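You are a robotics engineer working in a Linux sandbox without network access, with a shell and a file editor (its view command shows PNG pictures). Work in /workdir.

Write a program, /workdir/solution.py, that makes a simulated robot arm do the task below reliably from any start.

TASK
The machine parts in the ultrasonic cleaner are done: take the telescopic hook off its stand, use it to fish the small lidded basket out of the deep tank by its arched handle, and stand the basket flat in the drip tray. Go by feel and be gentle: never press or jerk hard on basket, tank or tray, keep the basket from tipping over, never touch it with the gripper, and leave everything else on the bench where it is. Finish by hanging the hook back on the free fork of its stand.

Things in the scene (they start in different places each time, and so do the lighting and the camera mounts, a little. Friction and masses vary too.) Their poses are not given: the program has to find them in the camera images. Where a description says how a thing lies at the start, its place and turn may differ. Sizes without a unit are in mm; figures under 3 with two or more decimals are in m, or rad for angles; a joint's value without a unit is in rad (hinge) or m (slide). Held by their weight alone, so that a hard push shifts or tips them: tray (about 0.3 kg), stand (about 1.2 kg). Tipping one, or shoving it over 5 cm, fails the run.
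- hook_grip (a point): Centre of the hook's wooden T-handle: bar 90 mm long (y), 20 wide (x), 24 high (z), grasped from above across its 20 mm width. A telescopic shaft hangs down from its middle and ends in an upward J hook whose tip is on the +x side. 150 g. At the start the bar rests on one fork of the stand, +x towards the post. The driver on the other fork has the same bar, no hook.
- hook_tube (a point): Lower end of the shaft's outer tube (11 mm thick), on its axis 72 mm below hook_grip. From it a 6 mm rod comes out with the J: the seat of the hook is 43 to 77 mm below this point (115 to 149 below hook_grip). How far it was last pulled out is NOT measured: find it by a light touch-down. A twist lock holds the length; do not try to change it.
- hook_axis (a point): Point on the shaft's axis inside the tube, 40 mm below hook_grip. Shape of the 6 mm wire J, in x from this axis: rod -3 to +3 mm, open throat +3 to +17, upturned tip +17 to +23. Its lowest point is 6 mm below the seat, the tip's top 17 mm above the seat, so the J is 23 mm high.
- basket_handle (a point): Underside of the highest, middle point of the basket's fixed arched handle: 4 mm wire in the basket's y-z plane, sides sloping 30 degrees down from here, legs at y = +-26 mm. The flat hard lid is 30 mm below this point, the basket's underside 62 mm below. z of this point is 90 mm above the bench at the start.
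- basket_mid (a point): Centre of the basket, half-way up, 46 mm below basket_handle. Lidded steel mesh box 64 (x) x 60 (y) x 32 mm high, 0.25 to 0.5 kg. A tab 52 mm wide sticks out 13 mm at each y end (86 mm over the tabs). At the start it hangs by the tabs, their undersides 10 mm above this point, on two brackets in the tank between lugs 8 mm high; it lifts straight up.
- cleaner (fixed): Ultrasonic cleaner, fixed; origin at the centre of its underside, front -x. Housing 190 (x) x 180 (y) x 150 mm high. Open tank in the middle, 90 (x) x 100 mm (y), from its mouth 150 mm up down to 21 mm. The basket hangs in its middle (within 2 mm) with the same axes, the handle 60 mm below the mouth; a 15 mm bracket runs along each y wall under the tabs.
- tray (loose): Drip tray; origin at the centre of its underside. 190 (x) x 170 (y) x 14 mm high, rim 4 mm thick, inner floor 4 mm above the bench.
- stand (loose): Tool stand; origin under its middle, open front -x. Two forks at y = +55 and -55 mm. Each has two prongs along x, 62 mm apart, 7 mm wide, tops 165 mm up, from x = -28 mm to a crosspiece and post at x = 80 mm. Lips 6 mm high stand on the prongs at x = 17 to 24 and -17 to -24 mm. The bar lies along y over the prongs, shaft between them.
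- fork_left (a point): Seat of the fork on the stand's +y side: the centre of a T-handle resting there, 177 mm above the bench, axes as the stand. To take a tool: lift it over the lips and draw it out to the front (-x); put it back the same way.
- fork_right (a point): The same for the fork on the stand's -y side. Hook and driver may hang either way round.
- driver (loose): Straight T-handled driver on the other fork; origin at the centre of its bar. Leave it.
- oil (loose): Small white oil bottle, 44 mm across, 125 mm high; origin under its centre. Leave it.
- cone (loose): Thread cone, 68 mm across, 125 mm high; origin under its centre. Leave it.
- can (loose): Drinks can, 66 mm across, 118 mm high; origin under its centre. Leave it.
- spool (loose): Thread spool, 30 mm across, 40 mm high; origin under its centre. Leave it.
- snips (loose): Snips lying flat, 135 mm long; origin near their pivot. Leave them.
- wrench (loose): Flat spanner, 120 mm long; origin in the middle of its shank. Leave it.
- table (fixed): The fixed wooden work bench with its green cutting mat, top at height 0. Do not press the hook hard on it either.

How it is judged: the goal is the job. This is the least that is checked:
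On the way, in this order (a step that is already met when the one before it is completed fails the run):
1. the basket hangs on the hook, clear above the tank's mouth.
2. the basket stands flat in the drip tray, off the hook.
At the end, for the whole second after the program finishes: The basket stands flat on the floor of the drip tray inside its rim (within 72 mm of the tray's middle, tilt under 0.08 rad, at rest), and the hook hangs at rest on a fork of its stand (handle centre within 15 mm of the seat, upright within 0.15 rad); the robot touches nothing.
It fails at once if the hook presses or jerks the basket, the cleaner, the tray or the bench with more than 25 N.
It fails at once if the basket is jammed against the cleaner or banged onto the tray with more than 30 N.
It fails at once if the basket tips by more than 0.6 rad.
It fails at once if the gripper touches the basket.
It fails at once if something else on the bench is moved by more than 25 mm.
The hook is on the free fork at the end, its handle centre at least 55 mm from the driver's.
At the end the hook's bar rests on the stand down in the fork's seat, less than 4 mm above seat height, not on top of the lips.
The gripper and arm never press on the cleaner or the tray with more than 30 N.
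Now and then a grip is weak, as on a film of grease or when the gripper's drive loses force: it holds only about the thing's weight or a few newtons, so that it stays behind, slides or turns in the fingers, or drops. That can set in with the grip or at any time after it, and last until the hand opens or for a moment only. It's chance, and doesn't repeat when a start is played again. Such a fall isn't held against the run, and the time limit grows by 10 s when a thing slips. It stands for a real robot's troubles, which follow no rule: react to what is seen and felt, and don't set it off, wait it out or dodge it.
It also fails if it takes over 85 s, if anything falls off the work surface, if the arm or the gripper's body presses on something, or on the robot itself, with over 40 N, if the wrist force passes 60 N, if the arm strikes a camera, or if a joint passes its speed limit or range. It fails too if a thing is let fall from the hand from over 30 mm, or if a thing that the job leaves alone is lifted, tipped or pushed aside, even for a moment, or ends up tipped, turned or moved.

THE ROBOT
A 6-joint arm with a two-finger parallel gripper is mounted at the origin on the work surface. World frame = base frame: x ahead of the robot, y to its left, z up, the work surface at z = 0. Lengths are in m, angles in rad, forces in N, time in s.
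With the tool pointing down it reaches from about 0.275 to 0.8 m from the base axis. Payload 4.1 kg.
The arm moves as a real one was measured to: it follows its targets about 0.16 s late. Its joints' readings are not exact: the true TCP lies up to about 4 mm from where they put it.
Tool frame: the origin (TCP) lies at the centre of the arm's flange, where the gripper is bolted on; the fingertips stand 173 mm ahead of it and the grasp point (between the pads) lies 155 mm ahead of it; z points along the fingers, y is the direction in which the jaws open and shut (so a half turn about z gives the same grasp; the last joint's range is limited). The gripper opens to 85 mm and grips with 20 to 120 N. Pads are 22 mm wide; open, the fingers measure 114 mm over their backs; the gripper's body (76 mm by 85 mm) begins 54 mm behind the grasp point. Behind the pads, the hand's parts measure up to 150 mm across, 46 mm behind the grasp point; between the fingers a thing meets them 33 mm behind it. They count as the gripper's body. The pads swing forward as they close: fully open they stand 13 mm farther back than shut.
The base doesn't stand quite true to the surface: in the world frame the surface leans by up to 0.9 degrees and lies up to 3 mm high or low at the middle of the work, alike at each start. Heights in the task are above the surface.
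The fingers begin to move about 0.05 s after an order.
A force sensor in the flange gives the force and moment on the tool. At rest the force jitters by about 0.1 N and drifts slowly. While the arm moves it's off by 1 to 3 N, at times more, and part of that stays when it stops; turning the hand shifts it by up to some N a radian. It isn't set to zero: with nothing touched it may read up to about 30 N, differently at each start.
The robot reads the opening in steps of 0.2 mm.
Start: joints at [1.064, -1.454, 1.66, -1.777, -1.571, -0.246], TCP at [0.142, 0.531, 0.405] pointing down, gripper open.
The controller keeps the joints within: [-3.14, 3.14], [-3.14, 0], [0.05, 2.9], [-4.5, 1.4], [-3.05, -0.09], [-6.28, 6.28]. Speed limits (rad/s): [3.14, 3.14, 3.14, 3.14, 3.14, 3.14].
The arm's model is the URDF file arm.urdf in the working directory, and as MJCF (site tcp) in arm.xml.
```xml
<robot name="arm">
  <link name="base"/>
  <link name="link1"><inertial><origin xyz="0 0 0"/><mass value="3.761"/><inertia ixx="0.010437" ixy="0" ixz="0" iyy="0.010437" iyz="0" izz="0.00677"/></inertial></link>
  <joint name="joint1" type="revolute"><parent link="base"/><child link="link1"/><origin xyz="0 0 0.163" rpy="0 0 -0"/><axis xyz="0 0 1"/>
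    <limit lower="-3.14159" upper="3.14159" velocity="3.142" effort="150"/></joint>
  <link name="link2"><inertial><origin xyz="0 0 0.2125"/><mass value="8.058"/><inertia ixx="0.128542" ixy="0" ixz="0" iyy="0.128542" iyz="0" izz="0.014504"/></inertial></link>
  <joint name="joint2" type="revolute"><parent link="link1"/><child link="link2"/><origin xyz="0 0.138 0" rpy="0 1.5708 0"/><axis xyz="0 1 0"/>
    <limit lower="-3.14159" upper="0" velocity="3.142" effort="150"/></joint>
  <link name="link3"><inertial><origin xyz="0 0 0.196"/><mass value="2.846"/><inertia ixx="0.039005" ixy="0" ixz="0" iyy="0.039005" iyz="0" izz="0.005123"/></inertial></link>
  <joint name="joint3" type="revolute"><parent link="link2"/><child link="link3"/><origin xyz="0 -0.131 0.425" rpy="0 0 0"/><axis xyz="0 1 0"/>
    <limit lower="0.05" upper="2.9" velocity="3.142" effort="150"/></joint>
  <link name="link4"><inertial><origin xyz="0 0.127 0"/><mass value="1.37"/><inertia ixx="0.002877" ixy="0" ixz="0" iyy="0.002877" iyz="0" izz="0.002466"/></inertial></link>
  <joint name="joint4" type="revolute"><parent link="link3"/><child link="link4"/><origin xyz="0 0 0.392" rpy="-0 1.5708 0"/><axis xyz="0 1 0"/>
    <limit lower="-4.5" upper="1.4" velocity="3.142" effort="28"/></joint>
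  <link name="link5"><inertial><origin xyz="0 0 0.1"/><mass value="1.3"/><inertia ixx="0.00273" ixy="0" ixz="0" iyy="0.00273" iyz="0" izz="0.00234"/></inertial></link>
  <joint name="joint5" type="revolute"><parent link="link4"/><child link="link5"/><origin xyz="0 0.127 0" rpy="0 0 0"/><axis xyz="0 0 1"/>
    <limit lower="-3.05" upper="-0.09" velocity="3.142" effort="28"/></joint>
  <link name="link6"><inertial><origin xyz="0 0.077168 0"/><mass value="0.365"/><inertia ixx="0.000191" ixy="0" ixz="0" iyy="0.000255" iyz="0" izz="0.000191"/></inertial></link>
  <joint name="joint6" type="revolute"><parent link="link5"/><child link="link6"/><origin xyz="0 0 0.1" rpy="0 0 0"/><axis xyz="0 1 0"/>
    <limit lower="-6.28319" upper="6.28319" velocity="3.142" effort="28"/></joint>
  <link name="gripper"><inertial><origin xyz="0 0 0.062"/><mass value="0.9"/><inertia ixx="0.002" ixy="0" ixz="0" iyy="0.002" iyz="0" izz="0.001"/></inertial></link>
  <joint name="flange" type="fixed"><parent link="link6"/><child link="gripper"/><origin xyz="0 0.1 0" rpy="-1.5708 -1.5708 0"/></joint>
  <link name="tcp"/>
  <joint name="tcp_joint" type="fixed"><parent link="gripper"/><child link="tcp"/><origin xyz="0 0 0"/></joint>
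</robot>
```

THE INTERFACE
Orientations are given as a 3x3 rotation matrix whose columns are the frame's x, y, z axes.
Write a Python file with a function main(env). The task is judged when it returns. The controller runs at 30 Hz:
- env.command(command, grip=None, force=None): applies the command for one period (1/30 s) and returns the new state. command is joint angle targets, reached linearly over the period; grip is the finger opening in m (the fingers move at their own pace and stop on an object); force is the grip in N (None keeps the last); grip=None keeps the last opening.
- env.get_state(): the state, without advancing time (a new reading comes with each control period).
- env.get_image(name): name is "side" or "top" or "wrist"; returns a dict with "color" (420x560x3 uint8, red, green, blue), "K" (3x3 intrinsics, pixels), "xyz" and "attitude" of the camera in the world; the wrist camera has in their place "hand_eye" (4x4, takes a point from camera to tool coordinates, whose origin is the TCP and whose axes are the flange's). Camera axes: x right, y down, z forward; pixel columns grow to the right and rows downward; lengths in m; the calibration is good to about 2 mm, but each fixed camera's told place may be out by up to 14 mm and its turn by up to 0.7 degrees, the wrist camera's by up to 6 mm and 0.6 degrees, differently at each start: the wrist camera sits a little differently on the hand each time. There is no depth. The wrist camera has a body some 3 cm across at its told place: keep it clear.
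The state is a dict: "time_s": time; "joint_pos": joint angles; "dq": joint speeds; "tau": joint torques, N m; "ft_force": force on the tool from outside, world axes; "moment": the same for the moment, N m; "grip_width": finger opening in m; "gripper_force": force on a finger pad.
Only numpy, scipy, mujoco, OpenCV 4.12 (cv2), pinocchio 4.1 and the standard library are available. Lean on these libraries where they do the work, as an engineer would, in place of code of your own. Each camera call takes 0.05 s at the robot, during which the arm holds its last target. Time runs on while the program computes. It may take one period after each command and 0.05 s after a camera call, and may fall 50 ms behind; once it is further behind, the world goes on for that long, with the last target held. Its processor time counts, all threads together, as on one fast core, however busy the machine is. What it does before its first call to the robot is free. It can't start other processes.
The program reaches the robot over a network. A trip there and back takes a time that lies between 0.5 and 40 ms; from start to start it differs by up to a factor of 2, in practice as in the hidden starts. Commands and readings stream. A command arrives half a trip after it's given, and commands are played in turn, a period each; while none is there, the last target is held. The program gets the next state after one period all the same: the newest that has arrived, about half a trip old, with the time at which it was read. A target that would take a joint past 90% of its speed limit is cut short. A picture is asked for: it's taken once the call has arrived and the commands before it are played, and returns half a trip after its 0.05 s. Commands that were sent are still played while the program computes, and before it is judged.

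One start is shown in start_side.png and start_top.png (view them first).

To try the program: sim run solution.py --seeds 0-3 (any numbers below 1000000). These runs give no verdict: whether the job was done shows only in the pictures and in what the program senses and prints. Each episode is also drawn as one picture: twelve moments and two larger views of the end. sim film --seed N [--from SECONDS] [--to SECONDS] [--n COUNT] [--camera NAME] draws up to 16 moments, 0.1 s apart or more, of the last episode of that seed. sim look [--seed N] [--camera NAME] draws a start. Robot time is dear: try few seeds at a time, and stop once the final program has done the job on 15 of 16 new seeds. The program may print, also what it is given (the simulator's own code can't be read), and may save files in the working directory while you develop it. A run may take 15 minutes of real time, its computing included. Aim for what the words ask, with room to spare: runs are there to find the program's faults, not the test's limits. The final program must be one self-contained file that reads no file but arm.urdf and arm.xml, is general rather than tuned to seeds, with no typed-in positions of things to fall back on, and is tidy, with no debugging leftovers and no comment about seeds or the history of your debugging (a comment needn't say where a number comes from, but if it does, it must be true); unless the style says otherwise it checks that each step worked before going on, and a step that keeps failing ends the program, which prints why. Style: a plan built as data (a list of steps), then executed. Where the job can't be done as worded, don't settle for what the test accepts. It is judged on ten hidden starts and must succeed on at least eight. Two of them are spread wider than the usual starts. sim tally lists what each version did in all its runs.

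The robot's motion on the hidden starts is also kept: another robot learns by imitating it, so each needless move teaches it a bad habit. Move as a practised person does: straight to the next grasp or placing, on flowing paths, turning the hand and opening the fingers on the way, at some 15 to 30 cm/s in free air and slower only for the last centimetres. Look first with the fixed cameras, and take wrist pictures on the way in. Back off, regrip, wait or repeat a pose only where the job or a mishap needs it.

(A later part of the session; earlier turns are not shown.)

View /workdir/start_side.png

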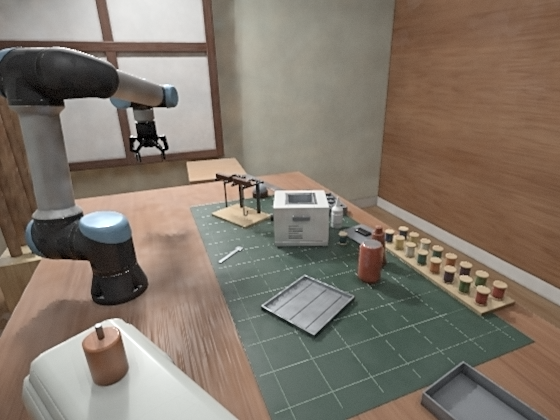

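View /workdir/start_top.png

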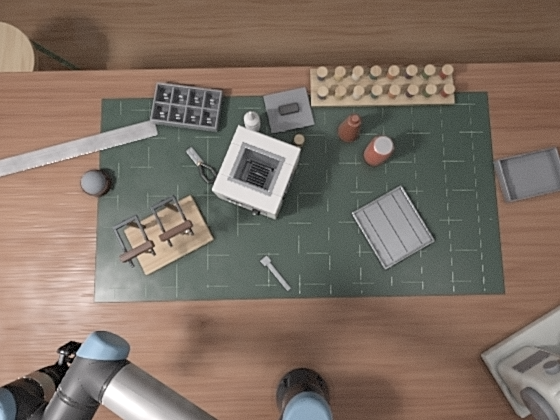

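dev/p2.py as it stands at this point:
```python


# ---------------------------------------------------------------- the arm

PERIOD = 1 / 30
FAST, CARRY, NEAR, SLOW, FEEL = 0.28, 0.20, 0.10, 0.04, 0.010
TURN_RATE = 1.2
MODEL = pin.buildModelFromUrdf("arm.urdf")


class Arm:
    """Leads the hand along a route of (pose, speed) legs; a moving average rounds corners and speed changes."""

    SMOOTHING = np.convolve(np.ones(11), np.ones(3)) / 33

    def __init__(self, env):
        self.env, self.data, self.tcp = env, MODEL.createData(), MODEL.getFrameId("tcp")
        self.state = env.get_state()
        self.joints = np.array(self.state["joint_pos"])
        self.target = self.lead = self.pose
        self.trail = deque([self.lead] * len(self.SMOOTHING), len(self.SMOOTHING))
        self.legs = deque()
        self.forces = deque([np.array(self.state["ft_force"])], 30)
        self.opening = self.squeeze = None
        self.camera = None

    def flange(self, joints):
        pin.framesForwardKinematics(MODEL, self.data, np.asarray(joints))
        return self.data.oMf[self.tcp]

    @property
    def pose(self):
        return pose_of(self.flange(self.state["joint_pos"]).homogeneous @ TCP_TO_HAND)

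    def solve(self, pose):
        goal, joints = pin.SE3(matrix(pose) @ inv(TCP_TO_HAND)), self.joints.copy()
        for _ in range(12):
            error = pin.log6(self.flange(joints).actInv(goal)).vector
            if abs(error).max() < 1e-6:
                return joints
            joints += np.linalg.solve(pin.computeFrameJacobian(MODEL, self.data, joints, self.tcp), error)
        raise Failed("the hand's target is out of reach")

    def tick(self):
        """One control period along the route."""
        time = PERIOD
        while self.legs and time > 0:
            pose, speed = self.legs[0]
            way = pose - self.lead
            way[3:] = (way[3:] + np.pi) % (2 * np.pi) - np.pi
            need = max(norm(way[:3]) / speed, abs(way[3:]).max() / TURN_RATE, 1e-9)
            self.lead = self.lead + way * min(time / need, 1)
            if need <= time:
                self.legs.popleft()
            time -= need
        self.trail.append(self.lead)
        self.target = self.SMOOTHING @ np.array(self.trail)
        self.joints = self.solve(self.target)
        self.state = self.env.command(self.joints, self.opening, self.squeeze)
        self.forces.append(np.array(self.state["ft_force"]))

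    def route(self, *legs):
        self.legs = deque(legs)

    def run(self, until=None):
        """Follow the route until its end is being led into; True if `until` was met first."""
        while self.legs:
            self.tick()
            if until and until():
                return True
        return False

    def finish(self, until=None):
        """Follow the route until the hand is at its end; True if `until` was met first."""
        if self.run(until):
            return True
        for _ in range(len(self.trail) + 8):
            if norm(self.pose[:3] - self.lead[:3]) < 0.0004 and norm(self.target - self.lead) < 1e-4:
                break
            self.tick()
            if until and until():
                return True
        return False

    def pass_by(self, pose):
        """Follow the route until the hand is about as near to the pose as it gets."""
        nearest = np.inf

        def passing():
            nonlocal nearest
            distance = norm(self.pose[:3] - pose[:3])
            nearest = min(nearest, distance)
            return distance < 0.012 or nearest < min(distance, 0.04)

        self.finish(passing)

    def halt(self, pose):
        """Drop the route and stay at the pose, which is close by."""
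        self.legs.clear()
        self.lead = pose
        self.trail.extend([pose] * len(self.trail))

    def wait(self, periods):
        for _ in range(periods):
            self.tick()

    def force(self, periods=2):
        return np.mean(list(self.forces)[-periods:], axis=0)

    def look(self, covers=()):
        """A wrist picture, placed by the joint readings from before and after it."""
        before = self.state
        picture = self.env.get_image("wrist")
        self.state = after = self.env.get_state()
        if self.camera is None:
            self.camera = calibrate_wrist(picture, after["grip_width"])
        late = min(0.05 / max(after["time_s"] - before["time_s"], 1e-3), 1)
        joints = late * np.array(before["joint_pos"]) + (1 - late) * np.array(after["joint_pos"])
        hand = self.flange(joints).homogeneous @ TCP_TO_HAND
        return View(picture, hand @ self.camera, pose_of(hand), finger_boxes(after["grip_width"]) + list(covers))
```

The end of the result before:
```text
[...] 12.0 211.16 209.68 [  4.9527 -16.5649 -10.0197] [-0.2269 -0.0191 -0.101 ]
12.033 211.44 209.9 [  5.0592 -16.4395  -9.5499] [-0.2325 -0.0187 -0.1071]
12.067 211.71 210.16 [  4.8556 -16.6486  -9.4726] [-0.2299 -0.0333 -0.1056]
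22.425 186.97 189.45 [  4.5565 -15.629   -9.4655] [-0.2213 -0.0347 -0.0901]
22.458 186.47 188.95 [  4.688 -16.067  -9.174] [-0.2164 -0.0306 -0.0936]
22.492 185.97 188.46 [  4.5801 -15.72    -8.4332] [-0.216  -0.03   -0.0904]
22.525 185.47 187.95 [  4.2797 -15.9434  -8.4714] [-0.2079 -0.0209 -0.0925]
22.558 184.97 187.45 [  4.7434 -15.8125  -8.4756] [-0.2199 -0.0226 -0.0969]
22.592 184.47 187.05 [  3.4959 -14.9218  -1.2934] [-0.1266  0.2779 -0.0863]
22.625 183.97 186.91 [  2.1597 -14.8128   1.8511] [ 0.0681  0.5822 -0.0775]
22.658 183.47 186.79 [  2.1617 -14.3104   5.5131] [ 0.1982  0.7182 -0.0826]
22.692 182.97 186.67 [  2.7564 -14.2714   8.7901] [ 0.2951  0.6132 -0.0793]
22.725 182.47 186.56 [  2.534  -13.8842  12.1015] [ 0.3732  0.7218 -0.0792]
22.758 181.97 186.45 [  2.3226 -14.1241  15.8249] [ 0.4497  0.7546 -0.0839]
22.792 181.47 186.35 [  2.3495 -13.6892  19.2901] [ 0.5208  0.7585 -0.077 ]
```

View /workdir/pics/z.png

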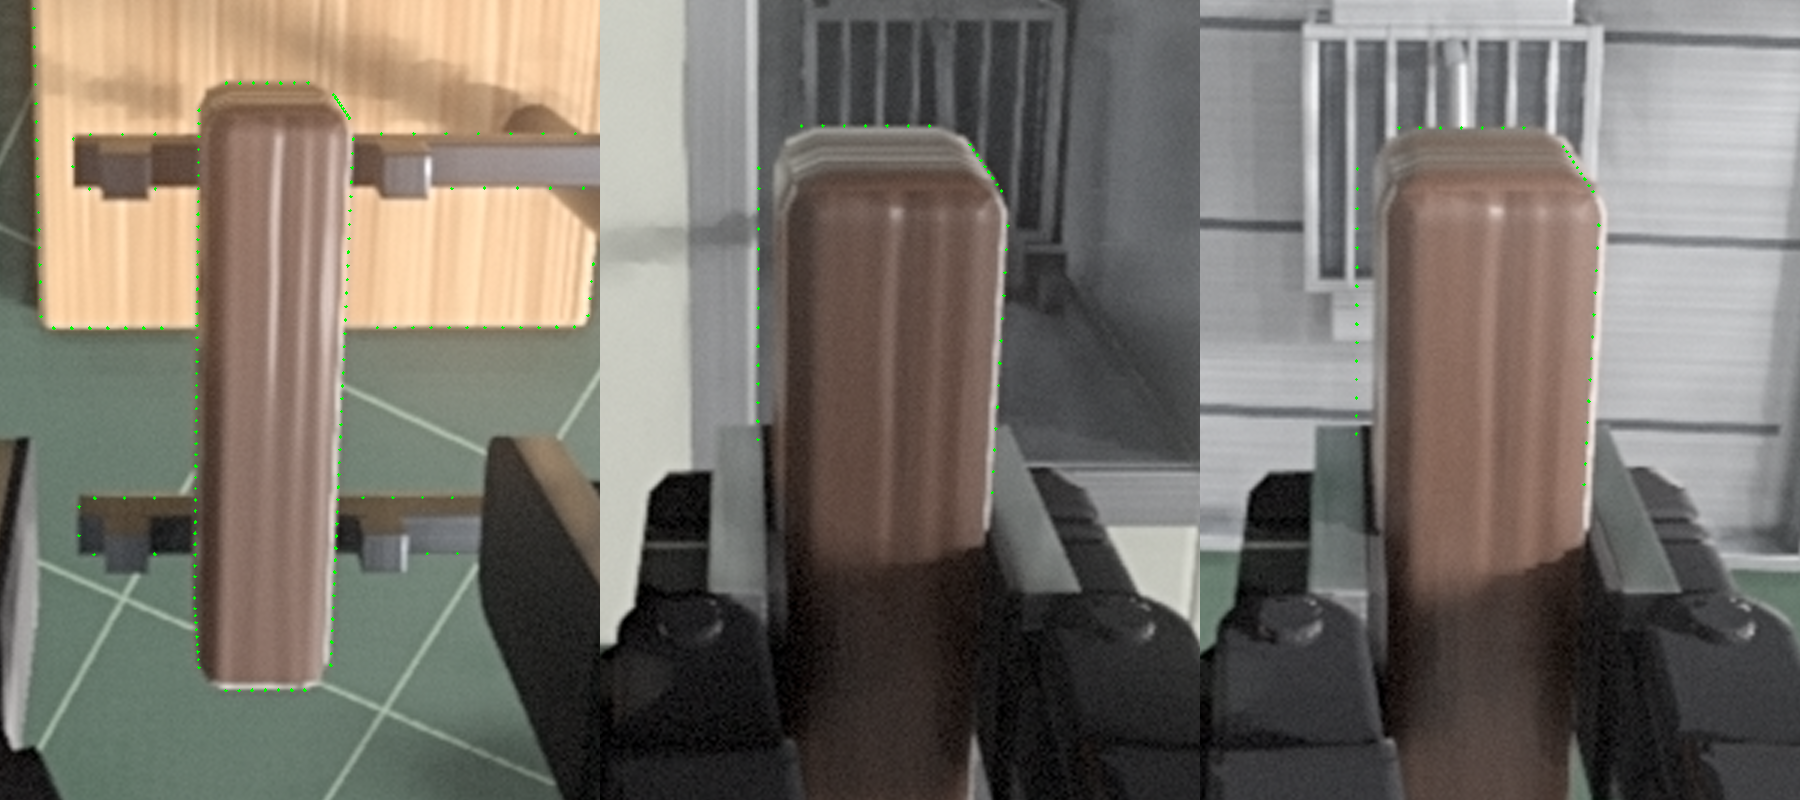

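```bash
cd /workdir; cat > dev/p3.py <<'E'


# ---------------------------------------------------------------- the job

SEAT_HEIGHT = 0.177
LID_IN_TANK, LID_IN_TRAY = 0.060, 0.036
DROP_RANGE = (0.121, 0.155)     # the J's lowest point below the handle's centre
SLACK = 0.024                   # hook travel between touching the lid and carrying the basket
SKIM = 0.0025                   # the J's height over the lid while it passes under the handle
BESIDE, UNDER = -0.0335, -0.010  # the shaft's x from the basket's handle: J next to it, J's seat under it
TRAVEL_HEIGHT = 0.360           # at which the longest hook clears everything
JAW_GAP, SQUEEZE = 0.048, 80
HELD_COVER = [box((-12, 12), (-48, 48), (-14, 14))]
LEVEL = (0.01, 0.01, 0.006, 0.05, 0.005, 0.005)


def arch(start, end, rise, fall):
    """Legs' poses from above `start` to above `end` with the corners cut: `rise` and `fall` are how far
    below the travel height the arch begins and ends."""
    way = end - start
    way[3] = (way[3] + np.pi) % (2 * np.pi) - np.pi
    length = norm(way[:2])
    poses = [at(start, z=-rise), start + way * min(rise / length, 0.4)]
    middle = start + way / 2
    if norm(middle[:2]) < 0.33:
        middle[:2] *= 0.33 / norm(middle[:2])
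        poses.append(middle)
    return poses + [end - way * min(fall / length, 0.4), at(end, z=-fall)]


class Job:
    def __init__(self, env):
        self.env, self.arm = env, None
        self.held = np.zeros(6)

    def hand(self, frame, x=0.0, y=0.0, z=0.0):
        """The hand pose that puts the hook's handle at this place in the frame."""
        return pose_of(matrix(at(frame, x, y, z)) @ inv(matrix(self.held)))

    def hook_in(self, frame):
        return local(frame, pose_of(matrix(self.arm.pose) @ matrix(self.held)))

    def pushed_up(self, threshold=1.5):
        forces = np.array(self.arm.forces)[:, 2]
        return forces[-1] - np.median(forces[-10:-2]) > threshold

    def find_things(self):
        picture = self.env.get_image("top")
        self.arm = Arm(self.env)
        self.arm.look()
        self.cleaner, self.stand, self.tray = survey(picture)

    def choose_fork(self):
        arm = self.arm
        viewpoint = at(self.stand, -0.11, 0.07, 0.28)
        arm.route((viewpoint, FAST), (at(self.stand, -0.03, 0.02, 0.27), 0.16))
        arm.pass_by(viewpoint)
        view = arm.look()
        self.stand, share = view.fit(STAND, view.slide(STAND, self.stand, 0.036, 0.002), CLOSE_UP, between=arm.tick)
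        shades = [view.shaft_shade(at(self.stand, 0, y / 1000, SEAT_HEIGHT)) for y in FORKS]
        self.fork = FORKS[np.argmax(shades)] / 1000
        print("stand", self.stand, share, np.array(shades))

    def grasp(self):
        arm = self.arm
        arm.opening, arm.squeeze = JAW_GAP, SQUEEZE
        above = at(self.stand, 0, self.fork, 0.25)
        arm.route((above, CARRY), (at(above, z=-0.045), NEAR))
        arm.pass_by(above)
        view = arm.look()
        self.stand, share = view.fit(STAND, self.stand, CLOSE_UP, between=arm.tick)
        self.seat = at(self.stand, 0, self.fork, SEAT_HEIGHT)
        bar, share2 = view.fit(BAR, self.seat, (0.004, 0.004, FIXED, 0.05, FIXED, FIXED))
        print("stand", self.stand, share, local(self.seat, bar), share2)
        arm.route((at(bar, z=0.01), NEAR), (bar, SLOW))
        arm.finish()
        arm.opening = 0
        arm.wait(11)
        print(arm.state["grip_width"], arm.state["gripper_force"])

    def lift(self):
        arm = self.arm
        start = arm.lead
        arm.route((at(start, z=0.018), 0.05))
        arm.finish(lambda: local(start, arm.pose)[2] > 0.007)
        arm.look()

    def to_tank(self):
        arm = self.arm
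        front = self.hand(self.seat, -0.05, 0, 0.024)
        top = self.hand(self.seat, -0.055, 0, TRAVEL_HEIGHT - SEAT_HEIGHT)
        self.cleaner[3] += np.pi * round((top[3] - self.cleaner[3]) / np.pi)
        above = self.hand(self.cleaner, BESIDE, 0, TRAVEL_HEIGHT - 0.015)
        arm.route((front, 0.13), (top, FAST), (above, FAST), (at(above, z=-0.03), NEAR))
        arm.pass_by(at(above, 0, 0.025))
        view = arm.look(HELD_COVER)
        rough = self.cleaner
        self.cleaner, share = view.fit(CLEANER, view.slide(CLEANER, rough, 0.036, 0.002), LEVEL, between=arm.tick)
        self.tray[:3] += self.cleaner[:3] - rough[:3]
        print("cleaner", self.cleaner, share)

    def feel_lid(self):
        arm = self.arm
        spot = lambda z: self.hand(self.cleaner, BESIDE, 0, z)
        highest, lowest = LID_IN_TANK + DROP_RANGE[1] + 0.005, LID_IN_TANK + DROP_RANGE[0] - 0.006
        arm.route((spot(0.315), 0.15), (spot(highest + 0.015), 0.15))
        arm.pass_by(spot(0.27))
        self.cleaner, share = arm.look(HELD_COVER).fit(CLEANER, self.cleaner, LEVEL, (4, 2), between=arm.tick)
        print("cleaner", self.cleaner, share)
        arm.route((spot(highest + 0.002), 0.06), (spot(lowest), FEEL))
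        arm.run(lambda: self.hook_in(self.cleaner)[2] < highest + 0.001)
        if not arm.finish(self.pushed_up):
            raise Failed("no lid")
        self.drop = self.hook_in(self.cleaner)[2] - LID_IN_TANK
        arm.halt(spot(LID_IN_TANK + self.drop + SKIM))
        arm.wait(3)
        print("drop", self.drop)

    def hook_handle(self):
        arm = self.arm
        z = LID_IN_TANK + self.drop
        arm.route((self.hand(self.cleaner, UNDER, 0, z + SKIM), 0.035))
        arm.run()
        arm.wait(5)

    def take_weight(self):
        arm = self.arm
        z = LID_IN_TANK + self.drop
        arm.route((self.hand(self.cleaner, UNDER, 0, z + SLACK + 0.026), 0.05))
        arm.finish(lambda: self.hook_in(self.cleaner)[2] > z + SLACK - 0.006)
        empty = arm.force(8)[2]
        arm.finish(lambda: self.hook_in(self.cleaner)[2] > z + SLACK + 0.011)
        self.weight = empty - arm.force(4)[2]
        arm.look()
        print("weight", self.weight)

    def carry(self):
        arm = self.arm
        z = LID_IN_TANK + self.drop + 0.18
        top = self.hand(self.cleaner, UNDER, 0, z)
        self.spot = np.r_[self.tray[:3], self.cleaner[3:]]
        over = self.hand(self.spot, UNDER, 0, z)
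        low = self.hand(self.spot, UNDER, 0, LID_IN_TRAY + self.drop + SLACK + 0.04)
        arm.route((top, 0.14), *[(p, CARRY) for p in arch(top, over, 0, 0.06)[2:]], (low, CARRY))
        arm.pass_by(at(over, z=-0.06))
        view = arm.look(HELD_COVER)
        self.tray, share = view.fit(TRAY, view.slide(TRAY, self.tray, 0.02, 0.002), LEVEL, between=arm.tick)
        print("tray", self.tray, self.tray[:3] - self.spot[:3], share)
        self.spot[:3] = self.tray[:3]

    def set_down(self):
        arm = self.arm
        spot = lambda z: self.hand(self.spot, UNDER, 0, z)
        lid = LID_IN_TRAY + self.drop
        arm.route((spot(lid + SLACK + 0.015), 0.15), (spot(lid + 0.010), 0.03))
        arm.finish(lambda: self.hook_in(self.spot)[2] < lid + SLACK + 0.006)
        loaded = arm.force(5)[2]
        if arm.finish(lambda: arm.force(2)[2] - loaded > 0.6 * self.weight):
            print("release", self.hook_in(self.spot)[2] - SLACK - lid)
            lid = self.hook_in(self.spot)[2] - SLACK + 0.001
        arm.route((spot(lid + 0.008), 0.03), (spot(lid + SKIM), 0.012))
        arm.run(lambda: self.hook_in(self.spot)[2] < lid + 0.015)
        if arm.finish(self.pushed_up):
            lid = self.hook_in(self.spot)[2]
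            print("touched lid")
            arm.halt(spot(lid + SKIM))
        self.lid = lid

    def unhook(self):
        arm = self.arm
        arm.route((self.hand(self.spot, BESIDE - 0.004, 0, self.lid + SKIM), 0.04))
        arm.run()
        arm.wait(3)
        arm.route((self.hand(self.spot, BESIDE - 0.006, 0, self.lid + 0.05), NEAR))
        arm.finish(lambda: self.hook_in(self.spot)[2] > self.lid + 0.012)
        arm.look()

    def hang(self):
        arm = self.arm
        top = self.hand(self.spot, BESIDE - 0.006, 0, TRAVEL_HEIGHT)
        over = self.hand(self.seat, -0.055, 0, TRAVEL_HEIGHT - SEAT_HEIGHT)
        arm.route(*[(p, FAST) for p in arch(top, over, 0.06, 0)], (self.hand(self.seat, -0.05, 0, 0.022), FAST),
                  (self.hand(self.seat, 0, 0, 0.016), NEAR))
        arm.pass_by(at(over, z=-0.09))
        arm.look()
        arm.run()
        arm.route((self.hand(self.seat, z=0.006), 0.03), (self.hand(self.seat, z=-0.004), FEEL))
        arm.run(lambda: self.hook_in(self.seat)[2] < 0.009)
        print(arm.finish(lambda: self.pushed_up(2.0)), self.hook_in(self.seat))
        arm.halt(arm.pose)

    def let_go(self):
        arm = self.arm
        arm.opening = JAW_GAP
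        arm.wait(5)
        arm.route((at(arm.lead, z=0.075), CARRY))
        arm.finish()
        view = arm.look()
        bar, share = view.fit(BAR, self.seat, (0.004, 0.004, FIXED, 0.05, FIXED, FIXED))
        print(local(self.seat, bar), share)


def main(env):
    job = Job(env)
    for name in "find_things choose_fork grasp lift to_tank feel_lid hook_handle take_weight carry set_down unhook hang let_go".split():
        env.mark(name)
        getattr(job, name)()
E
cat > dev/go.sh <<'E'
cd /workdir; cat dev/p1.py dev/p2.py dev/p3.py dev/wrap.py > dev/run.py; sim run dev/run.py --seeds $1 | tee o.txt; python dev/plot.py $(grep tag o.txt | tail -1 | awk '{print $2}')
E
bash dev/go.sh 1-2
```

View /workdir/pics/p.png

```text
seed 1: ran (27.42 s, 0.23 s of it while the program computed)
  peaks (forces smoothed over 0.04 s; joint_speed as a share of its limit): {'wrist_N': 10.86, 'joint_speed': 0.5}
  printed:
    stand [ 0.4252  0.37    0.0003  0.442   0.0025 -0.011 ] 0.88 [0.4059 0.6269]
    stand [ 0.4248  0.3708  0.0009  0.4527 -0.0112 -0.0095] 0.921875 [ 0.0006 -0.0008 -0.    ] 0.7327586206896551
    0.0189 78.57444763183594
    cleaner [ 0.5027 -0.0827  0.0061  0.1933 -0.0009  0.0002] 0.9731543624161074
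    cleaner [ 0.5032 -0.0837  0.0057  0.1947 -0.0018  0.0007] 0.8669724770642203
    drop 0.14330169851932387
    weight 3.706207347803046
    tray [ 0.5807 -0.3799  0.007   0.1616 -0.0005 -0.0003] [-0.0004 -0.0039  0.0009] 0.9847328244274809
    release -0.0002321071504319261
    True [ 0.     -0.      0.0001]
    [ 0.0005 -0.0007 -0.    ] 0.6982758620689655
    tag 3578224
seed 2: ran (26.72 s, 0.11 s of it while the program computed)
  peaks (forces smoothed over 0.04 s; joint_speed as a share of its limit): {'wrist_N': 13.66, 'joint_speed': 0.4}
  printed:
    stand [ 0.4092  0.2199  0.0034  0.3436 -0.0045 -0.0042] 0.9402985074626866 [0.3247 0.6534]
    stand [ 0.4089  0.2205  0.0008  0.3442 -0.0185 -0.0054] 0.8917525773195876 [ 0.0004 -0.0002 -0.    ] 0.689655172413793
    0.0189 77.93456196784973
    cleaner [ 0.5996 -0.0395  0.0067 -0.5786 -0.0003  0.0009] 0.9612068965517241
    cleaner [ 0.5993 -0.0396  0.0056 -0.578  -0.0015  0.0016] 0.9392523364485982
    drop 0.1500764894159429
    weight 3.780676098307211
    tray [ 0.3866 -0.3884  0.0028 -0.4833 -0.0003  0.0001] [ 0.0021 -0.0003 -0.0039] 0.9844961240310077
    release 0.0009049303113503049
    True [ 0.     -0.      0.0001]
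    [ 0.0011 -0.0012 -0.    ] 0.7586206896551725
    tag 3761546
seed 1 drawn, picture: /workdir/pics/film_27_1.png
seed 2 drawn, picture: /workdir/pics/film_27_2.png
2 run
```

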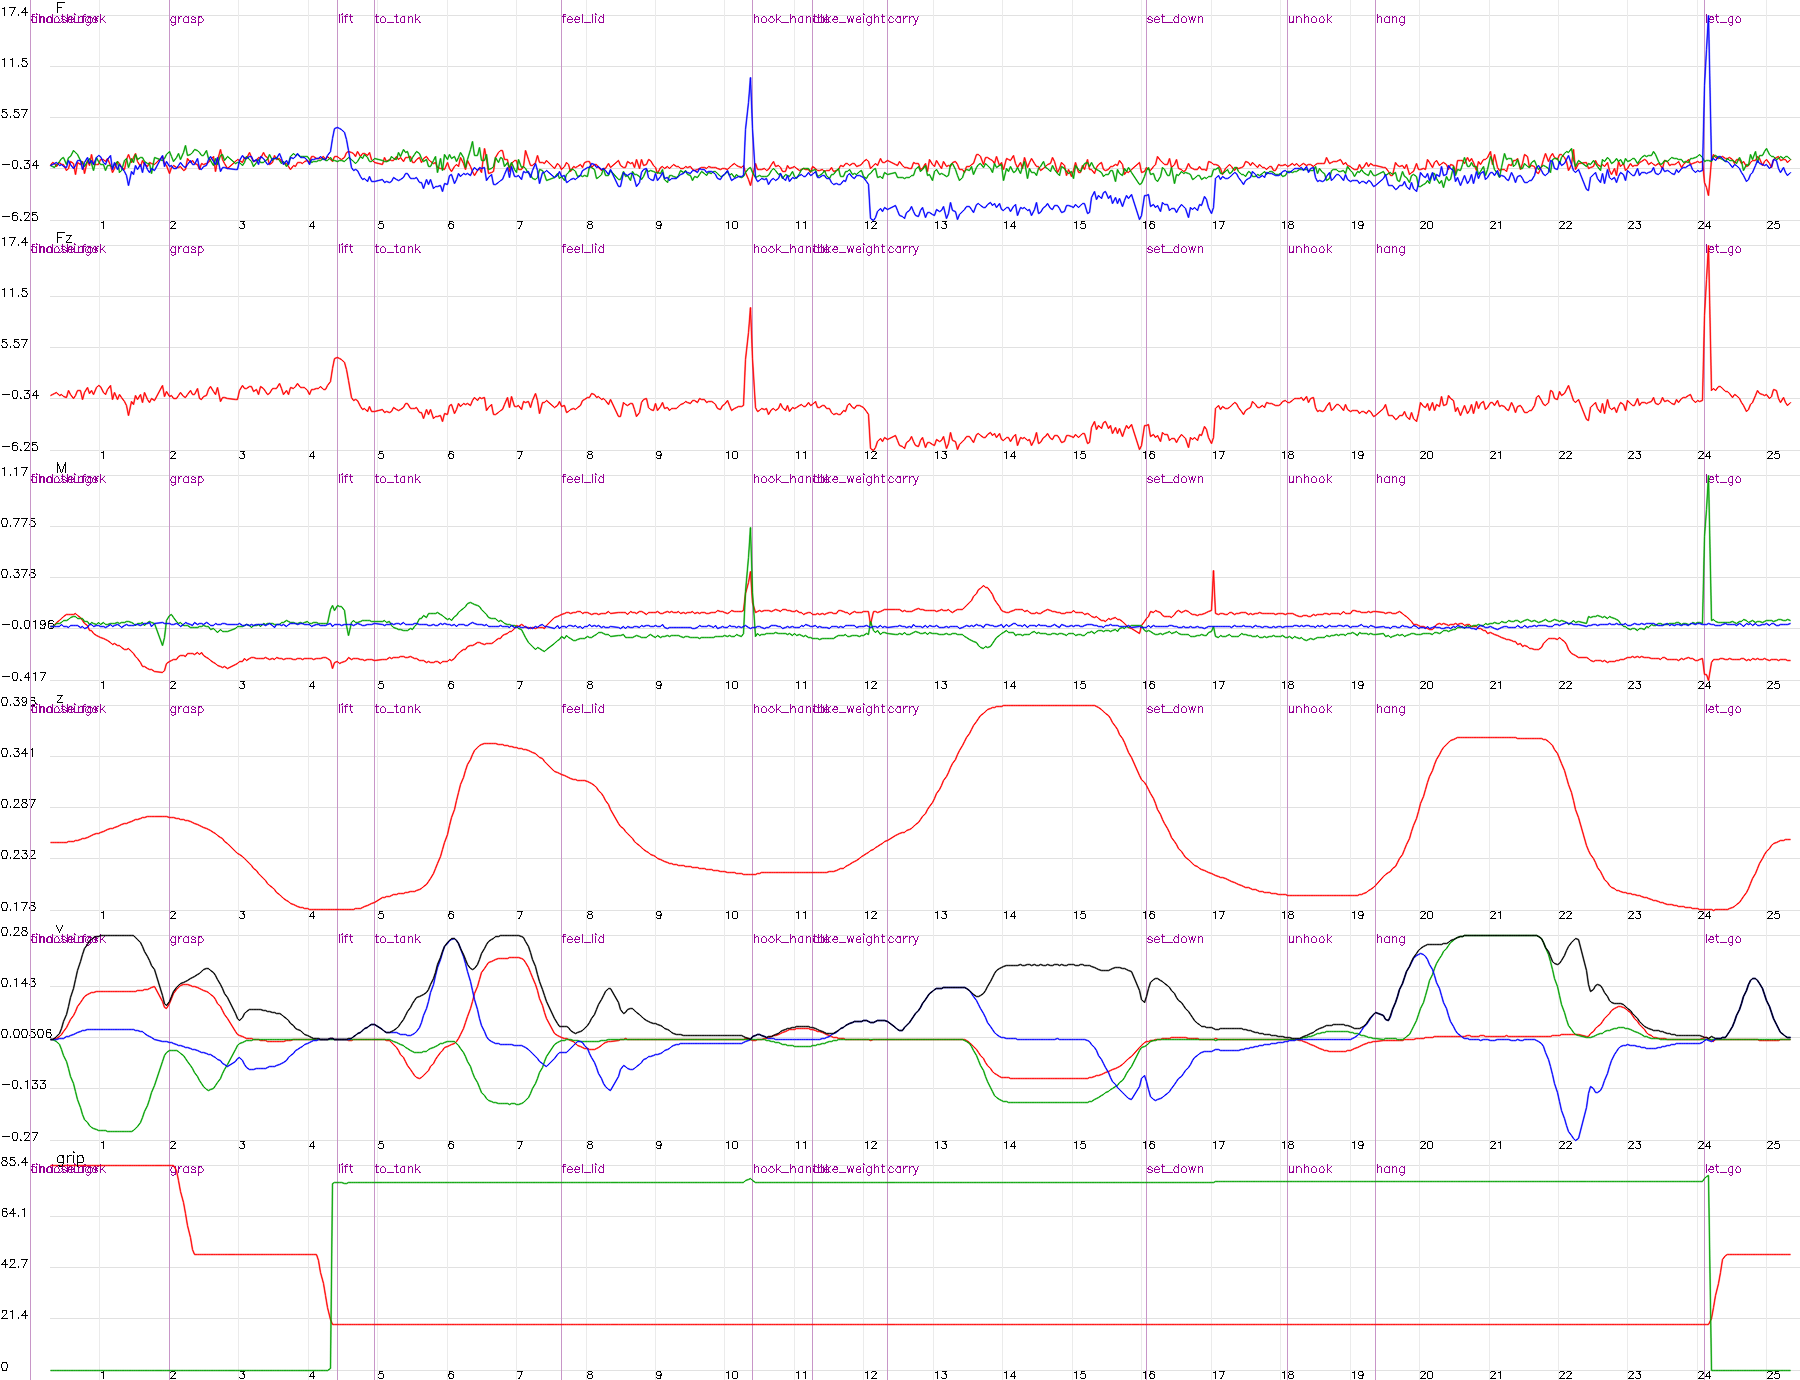

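View /workdir/pics/film_27_2.png

View /workdir/pics/w.png

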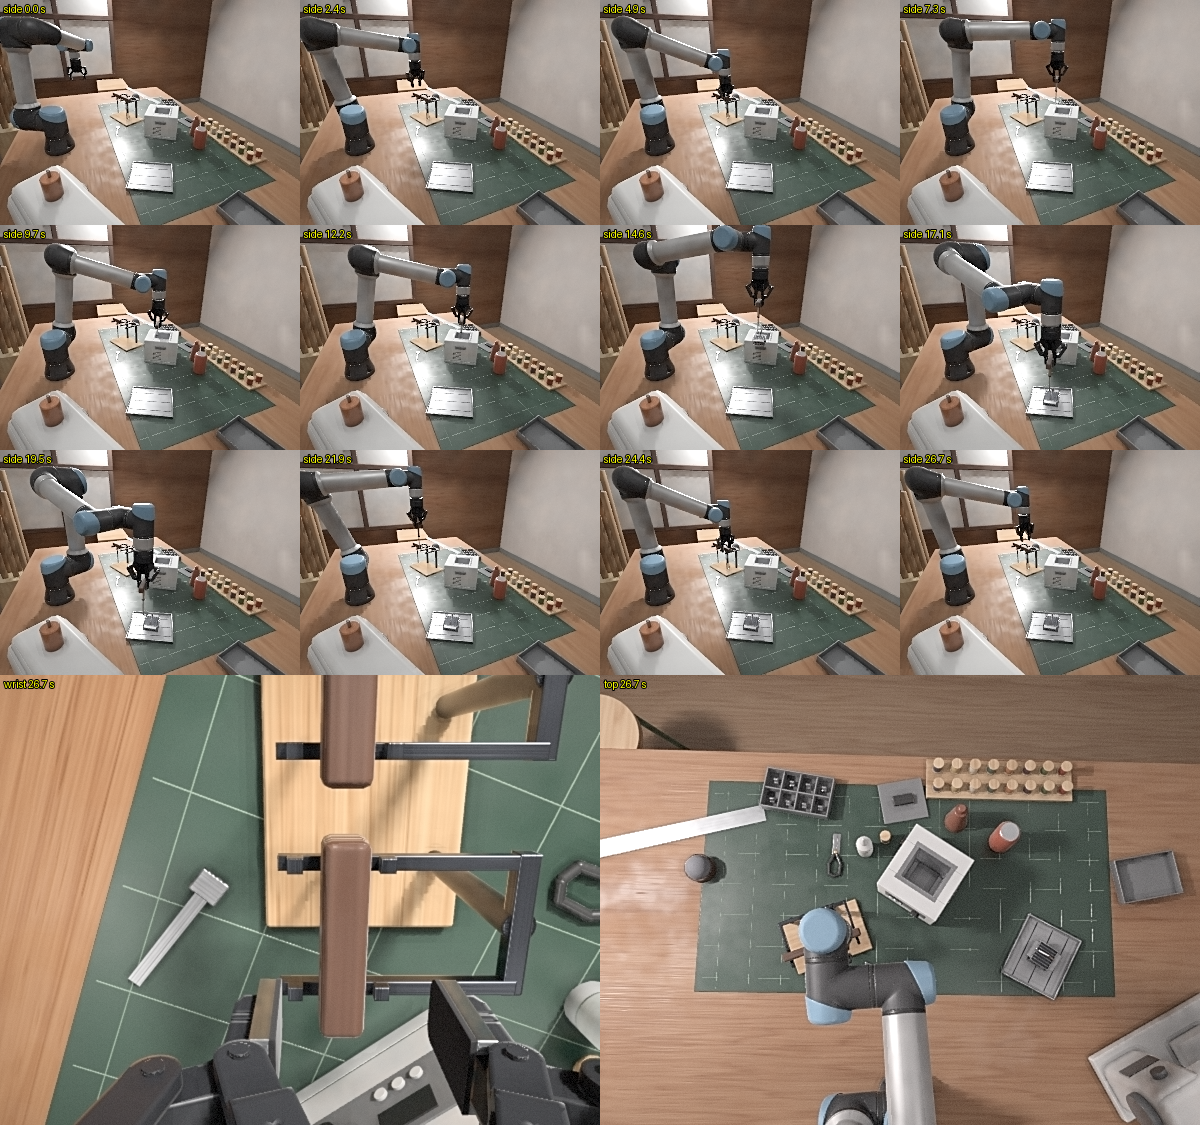

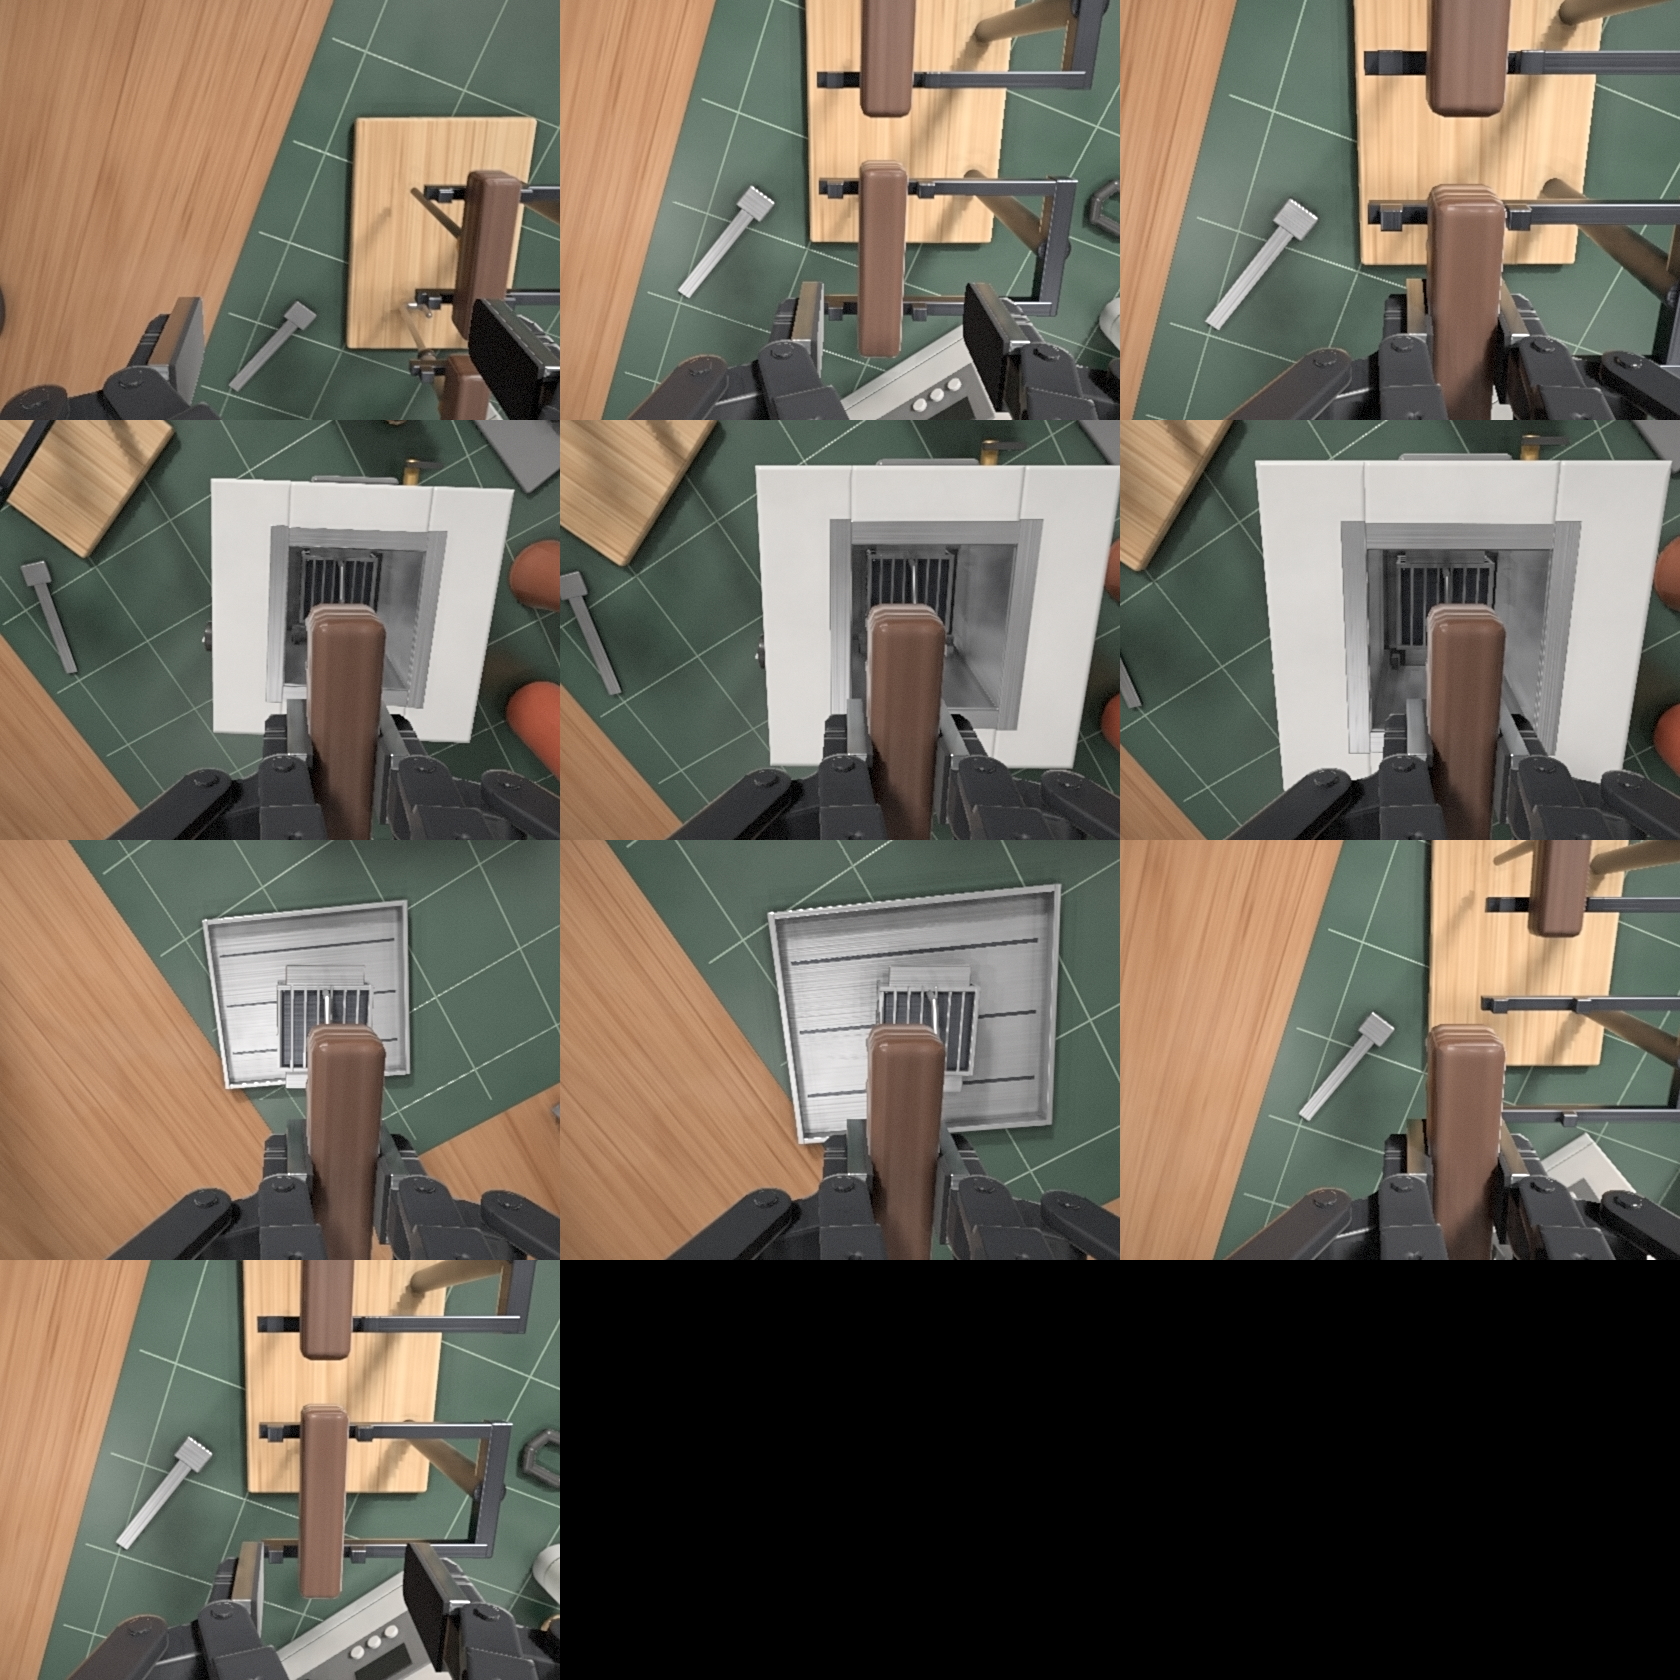

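```bash
cd /workdir; sed -i 's/threshold=1.5/threshold=2.3/; s/(self.hand(self.seat, z=0.006), 0.03), (self.hand(self.seat, z=-0.004), FEEL)/(self.hand(self.seat, z=0.003), 0.03), (self.hand(self.seat, z=-0.0003), 0.006)/' dev/p3.py; sed -i 's/0.04, 0.010$/0.04, 0.008/' dev/p2.py; bash dev/go.sh 3-10 | grep -v drawn | cut -c1-150
```

```text
seed 3: ran (29.35 s, 0.12 s of it while the program computed)
  peaks (forces smoothed over 0.04 s; joint_speed as a share of its limit): {'wrist_N': 6.62, 'joint_speed': 0.55}
  printed:
    stand [ 0.4256  0.4186  0.0009  0.6223 -0.0104 -0.0093] 0.8842975206611571 [0.5918 0.2882]
    stand [ 0.4246  0.4189  0.0016  0.6185 -0.0072 -0.0085] 0.9408602150537635 [-0.0003 -0.0013 -0.    ] 0.5517241379310345
    0.0189 78.47633957862854
    cleaner [ 0.545  -0.0947  0.0066 -0.3372  0.0003  0.0001] 0.9875
    cleaner [ 0.5452 -0.0951  0.0062 -0.3388  0.0007  0.0004] 0.9761904761904762
    drop 0.13892840594202402
    weight 3.5469763154343066
    tray [ 0.3994 -0.4285  0.0038 -0.4271  0.0002 -0.0004] [ 0.0007  0.0028 -0.0028] 0.9830508474576272
    release 0.0013969662715615228
    True [-0.0001 -0.      0.0002]
    [-0.0005  0.001   0.    ] 0.5603448275862069
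    tag 3882588
seed 4: stopped at 23.01 s: the force at the wrist passed 60 N (23.01 s, 0.09 s of it while the program computed)
  peaks (forces smoothed over 0.04 s; joint_speed as a share of its limit): {'wrist_N': 60.82, 'joint_speed': 0.47}
  printed:
    stand [ 0.4768  0.4263 -0.0029  0.5268 -0.0002 -0.0081] 0.8636363636363636 [0.4256 0.6187]
    stand [ 0.4752  0.4255 -0.0015  0.5288  0.0206 -0.006 ] 0.7759562841530054 [-0.0018 -0.0005 -0.    ] 0.5172413793103449
    0.019089000000000002 77.96669125556946
    cleaner [ 0.5488  0.0754  0.0007 -0.4808  0.0005  0.0004] 1.0
    cleaner [ 0.5492  0.0757  0.0006 -0.479   0.0013  0.0008] 0.985781990521327
    drop 0.15840810047076886
    weight 3.3855392553566848
    tray [ 0.4462 -0.4201 -0.0016  0.0051 -0.0003 -0.0005] [ 0.0035 -0.007  -0.0023] 1.0
    release 0.0026552200556670125
    tag 3605196
seed 5: ran (26.34 s, 0.09 s of it while the program computed)
  peaks (forces smoothed over 0.04 s; joint_speed as a share of its limit): {'wrist_N': 8.46, 'joint_speed': 0.47}
  printed:
    stand [ 0.4297  0.3246  0.0003  0.539  -0.0156 -0.0089] 0.9193548387096775 [0.5173 0.2923]
    stand [ 0.4279  0.3255  0.0017  0.5379 -0.0121 -0.0072] 0.9597701149425287 [-0.0007 -0.0012 -0.    ] 0.7327586206896552
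    0.0189 78.1954550743103
    cleaner [ 0.5216  0.083   0.0061  0.0887 -0.0008  0.0004] 0.9792746113989638
    cleaner [ 0.5222  0.0822  0.0045  0.0883 -0.0006  0.0009] 0.8787878787878788
    drop 0.14937212000123268
    weight 3.1103357607897237
    tray [ 0.4186 -0.2308  0.0047 -0.1304 -0.0002 -0.0001] [ 0.0037 -0.0037 -0.0014] 1.0
    release -0.0005521027551425306
    True [-0.0001  0.      0.0003]
    [-0.0001  0.0007  0.    ] 0.6379310344827587
    tag 3720071
seed 6: ran (29.42 s, 0.12 s of it while the program computed)
  peaks (forces smoothed over 0.04 s; joint_speed as a share of its limit): {'wrist_N': 7.3, 'joint_speed': 0.45}
  printed:
    stand [ 0.4777  0.4414  0.002   0.4496 -0.0131 -0.0075] 0.9714285714285715 [0.6464 0.3594]
    stand [ 0.4753  0.4415  0.0019  0.4446 -0.0085 -0.0064] 0.8956043956043955 [ 0.     -0.0005 -0.    ] 0.689655172413793
    0.0189 78.71668696403503
    cleaner [ 0.4993  0.0695  0.0059 -0.2607  0.0004 -0.0005] 0.966824644549763
    cleaner [ 0.4997  0.0688  0.0043 -0.2625  0.0008 -0.0004] 0.9607843137254901
    drop 0.13837451136390191
    weight 2.2732178605676054
    tray [ 0.4412 -0.3655  0.0042  0.2037 -0.0003 -0.0009] [-0.003   0.0014 -0.0017] 1.0
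    release 0.0004258802881545176
    True [-0.0001 -0.      0.0002]
    [-0.0003  0.0002  0.    ] 0.5862068965517242
    tag 3955724
seed 7: ran (29.94 s, 0.12 s of it while the program computed)
  peaks (forces smoothed over 0.04 s; joint_speed as a share of its limit): {'wrist_N': 6.69, 'joint_speed': 0.22}
  printed:
    stand [ 0.5451  0.3503  0.0036 -0.042  -0.0074 -0.0045] 0.9795918367346937 [0.5727 0.3701]
    stand [ 0.5444  0.3507  0.0022 -0.0427 -0.0131 -0.0051] 0.9473684210526316 [ 0.     -0.0014 -0.    ] 0.8189655172413793
    0.0189 78.49417090415955
    cleaner [ 0.5572  0.0681  0.006  -0.4478 -0.0003  0.0002] 0.9814814814814815
    cleaner [ 0.5574  0.0685  0.006  -0.4476 -0.0004  0.0005] 0.981042654028436
    drop 0.13570183444102224
    weight 3.384420691168449
    tray [ 0.4771 -0.4157  0.004  -0.2411 -0.     -0.0008] [-0.005  -0.0014 -0.002 ] 1.0
    release 0.0024289121747463893
    True [-0.0001 -0.      0.0002]
    [ 0.     -0.0003 -0.    ] 0.8620689655172413
    tag 3527147
seed 8: ran (29.42 s, 0.1 s of it while the program computed)
  peaks (forces smoothed over 0.04 s; joint_speed as a share of its limit): {'wrist_N': 6.28, 'joint_speed': 0.29}
  printed:
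    stand [ 0.4769  0.2079  0.0042  0.0865 -0.0166 -0.0041] 0.9724770642201835 [0.3643 0.8899]
    stand [ 0.4781  0.2077  0.0019  0.0881 -0.019  -0.0029] 0.913265306122449 [ 0.0001 -0.0002 -0.    ] 0.6896551724137931
    0.0189 78.10409545898438
    cleaner [ 0.5322 -0.0502  0.0072 -0.1718 -0.0009  0.    ] 0.9728506787330317
    cleaner [ 0.5322 -0.0499  0.0061 -0.1718 -0.0025  0.0006] 0.958904109589041
    drop 0.12435793153470195
    weight 2.9370192835165305
    tray [ 0.3481 -0.3564  0.0039 -0.5112 -0.0008  0.0007] [ 0.0032 -0.0011 -0.0033] 0.9915254237288136
    release 0.0005420384445980753
    True [-0.0001  0.      0.0002]
    [ 0.0006  0.     -0.    ] 0.7413793103448275
    tag 3937314
seed 9: ran (27.2 s, 0.15 s of it while the program computed)
  peaks (forces smoothed over 0.04 s; joint_speed as a share of its limit): {'wrist_N': 7.1, 'joint_speed': 0.22}
  printed:
    stand [ 0.5161  0.335   0.0016 -0.0319  0.0022  0.0045] 0.937984496124031 [0.4533 0.7307]
    stand [ 0.5155  0.3355  0.0021 -0.0299 -0.015   0.0071] 0.851063829787234 [ 0.0002 -0.0009  0.    ] 0.7413793103448276
    0.0189 78.45370531082153
    cleaner [ 0.5855 -0.0246  0.0061 -0.3595 -0.0001  0.0012] 0.8018433179723502
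    cleaner [ 0.5851 -0.0245  0.0059 -0.3579 -0.0009  0.0017] 0.8780487804878049
    drop 0.14544590309732155
    weight 3.6594983890403476
    tray [ 0.6151 -0.318   0.004   0.1542 -0.0003 -0.0003] [ 0.0008  0.0009 -0.0021] 1.0
    release 0.0023680990932775925
    True [-0.0001 -0.      0.0002]
    [ 0.0004 -0.0017  0.    ] 0.75
    tag 3773397
seed 10: ran (30.19 s, 0.11 s of it while the program computed)
  peaks (forces smoothed over 0.04 s; joint_speed as a share of its limit): {'wrist_N': 6.15, 'joint_speed': 0.53}
  printed:
    stand [ 0.4155  0.4095  0.0004  0.8208 -0.0099 -0.0094] 0.8507462686567164 [0.5864 0.3578]
    stand [ 0.4132  0.409   0.0012  0.8151 -0.0068 -0.0079] 0.875 [ 0.0005 -0.0007 -0.    ] 0.5775862068965517
    0.0189 78.74172449111938
    cleaner [ 0.586   0.0341  0.0066 -0.0937 -0.0003  0.0003] 0.9488372093023256
    cleaner [ 0.5867  0.0334  0.006  -0.0944 -0.0005  0.0011] 0.8853211009174312
    drop 0.12990260878924384
    weight 3.119591419192515
    tray [ 0.4634 -0.3409  0.0052  0.0281  0.     -0.0007] [ 0.0026 -0.0052 -0.0014] 1.0
    release 0.00040244525563506994
    True [-0.0001  0.      0.0002]
    [-0.0004  0.0001  0.    ] 0.5862068965517241
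    tag 3992960
8 run
```

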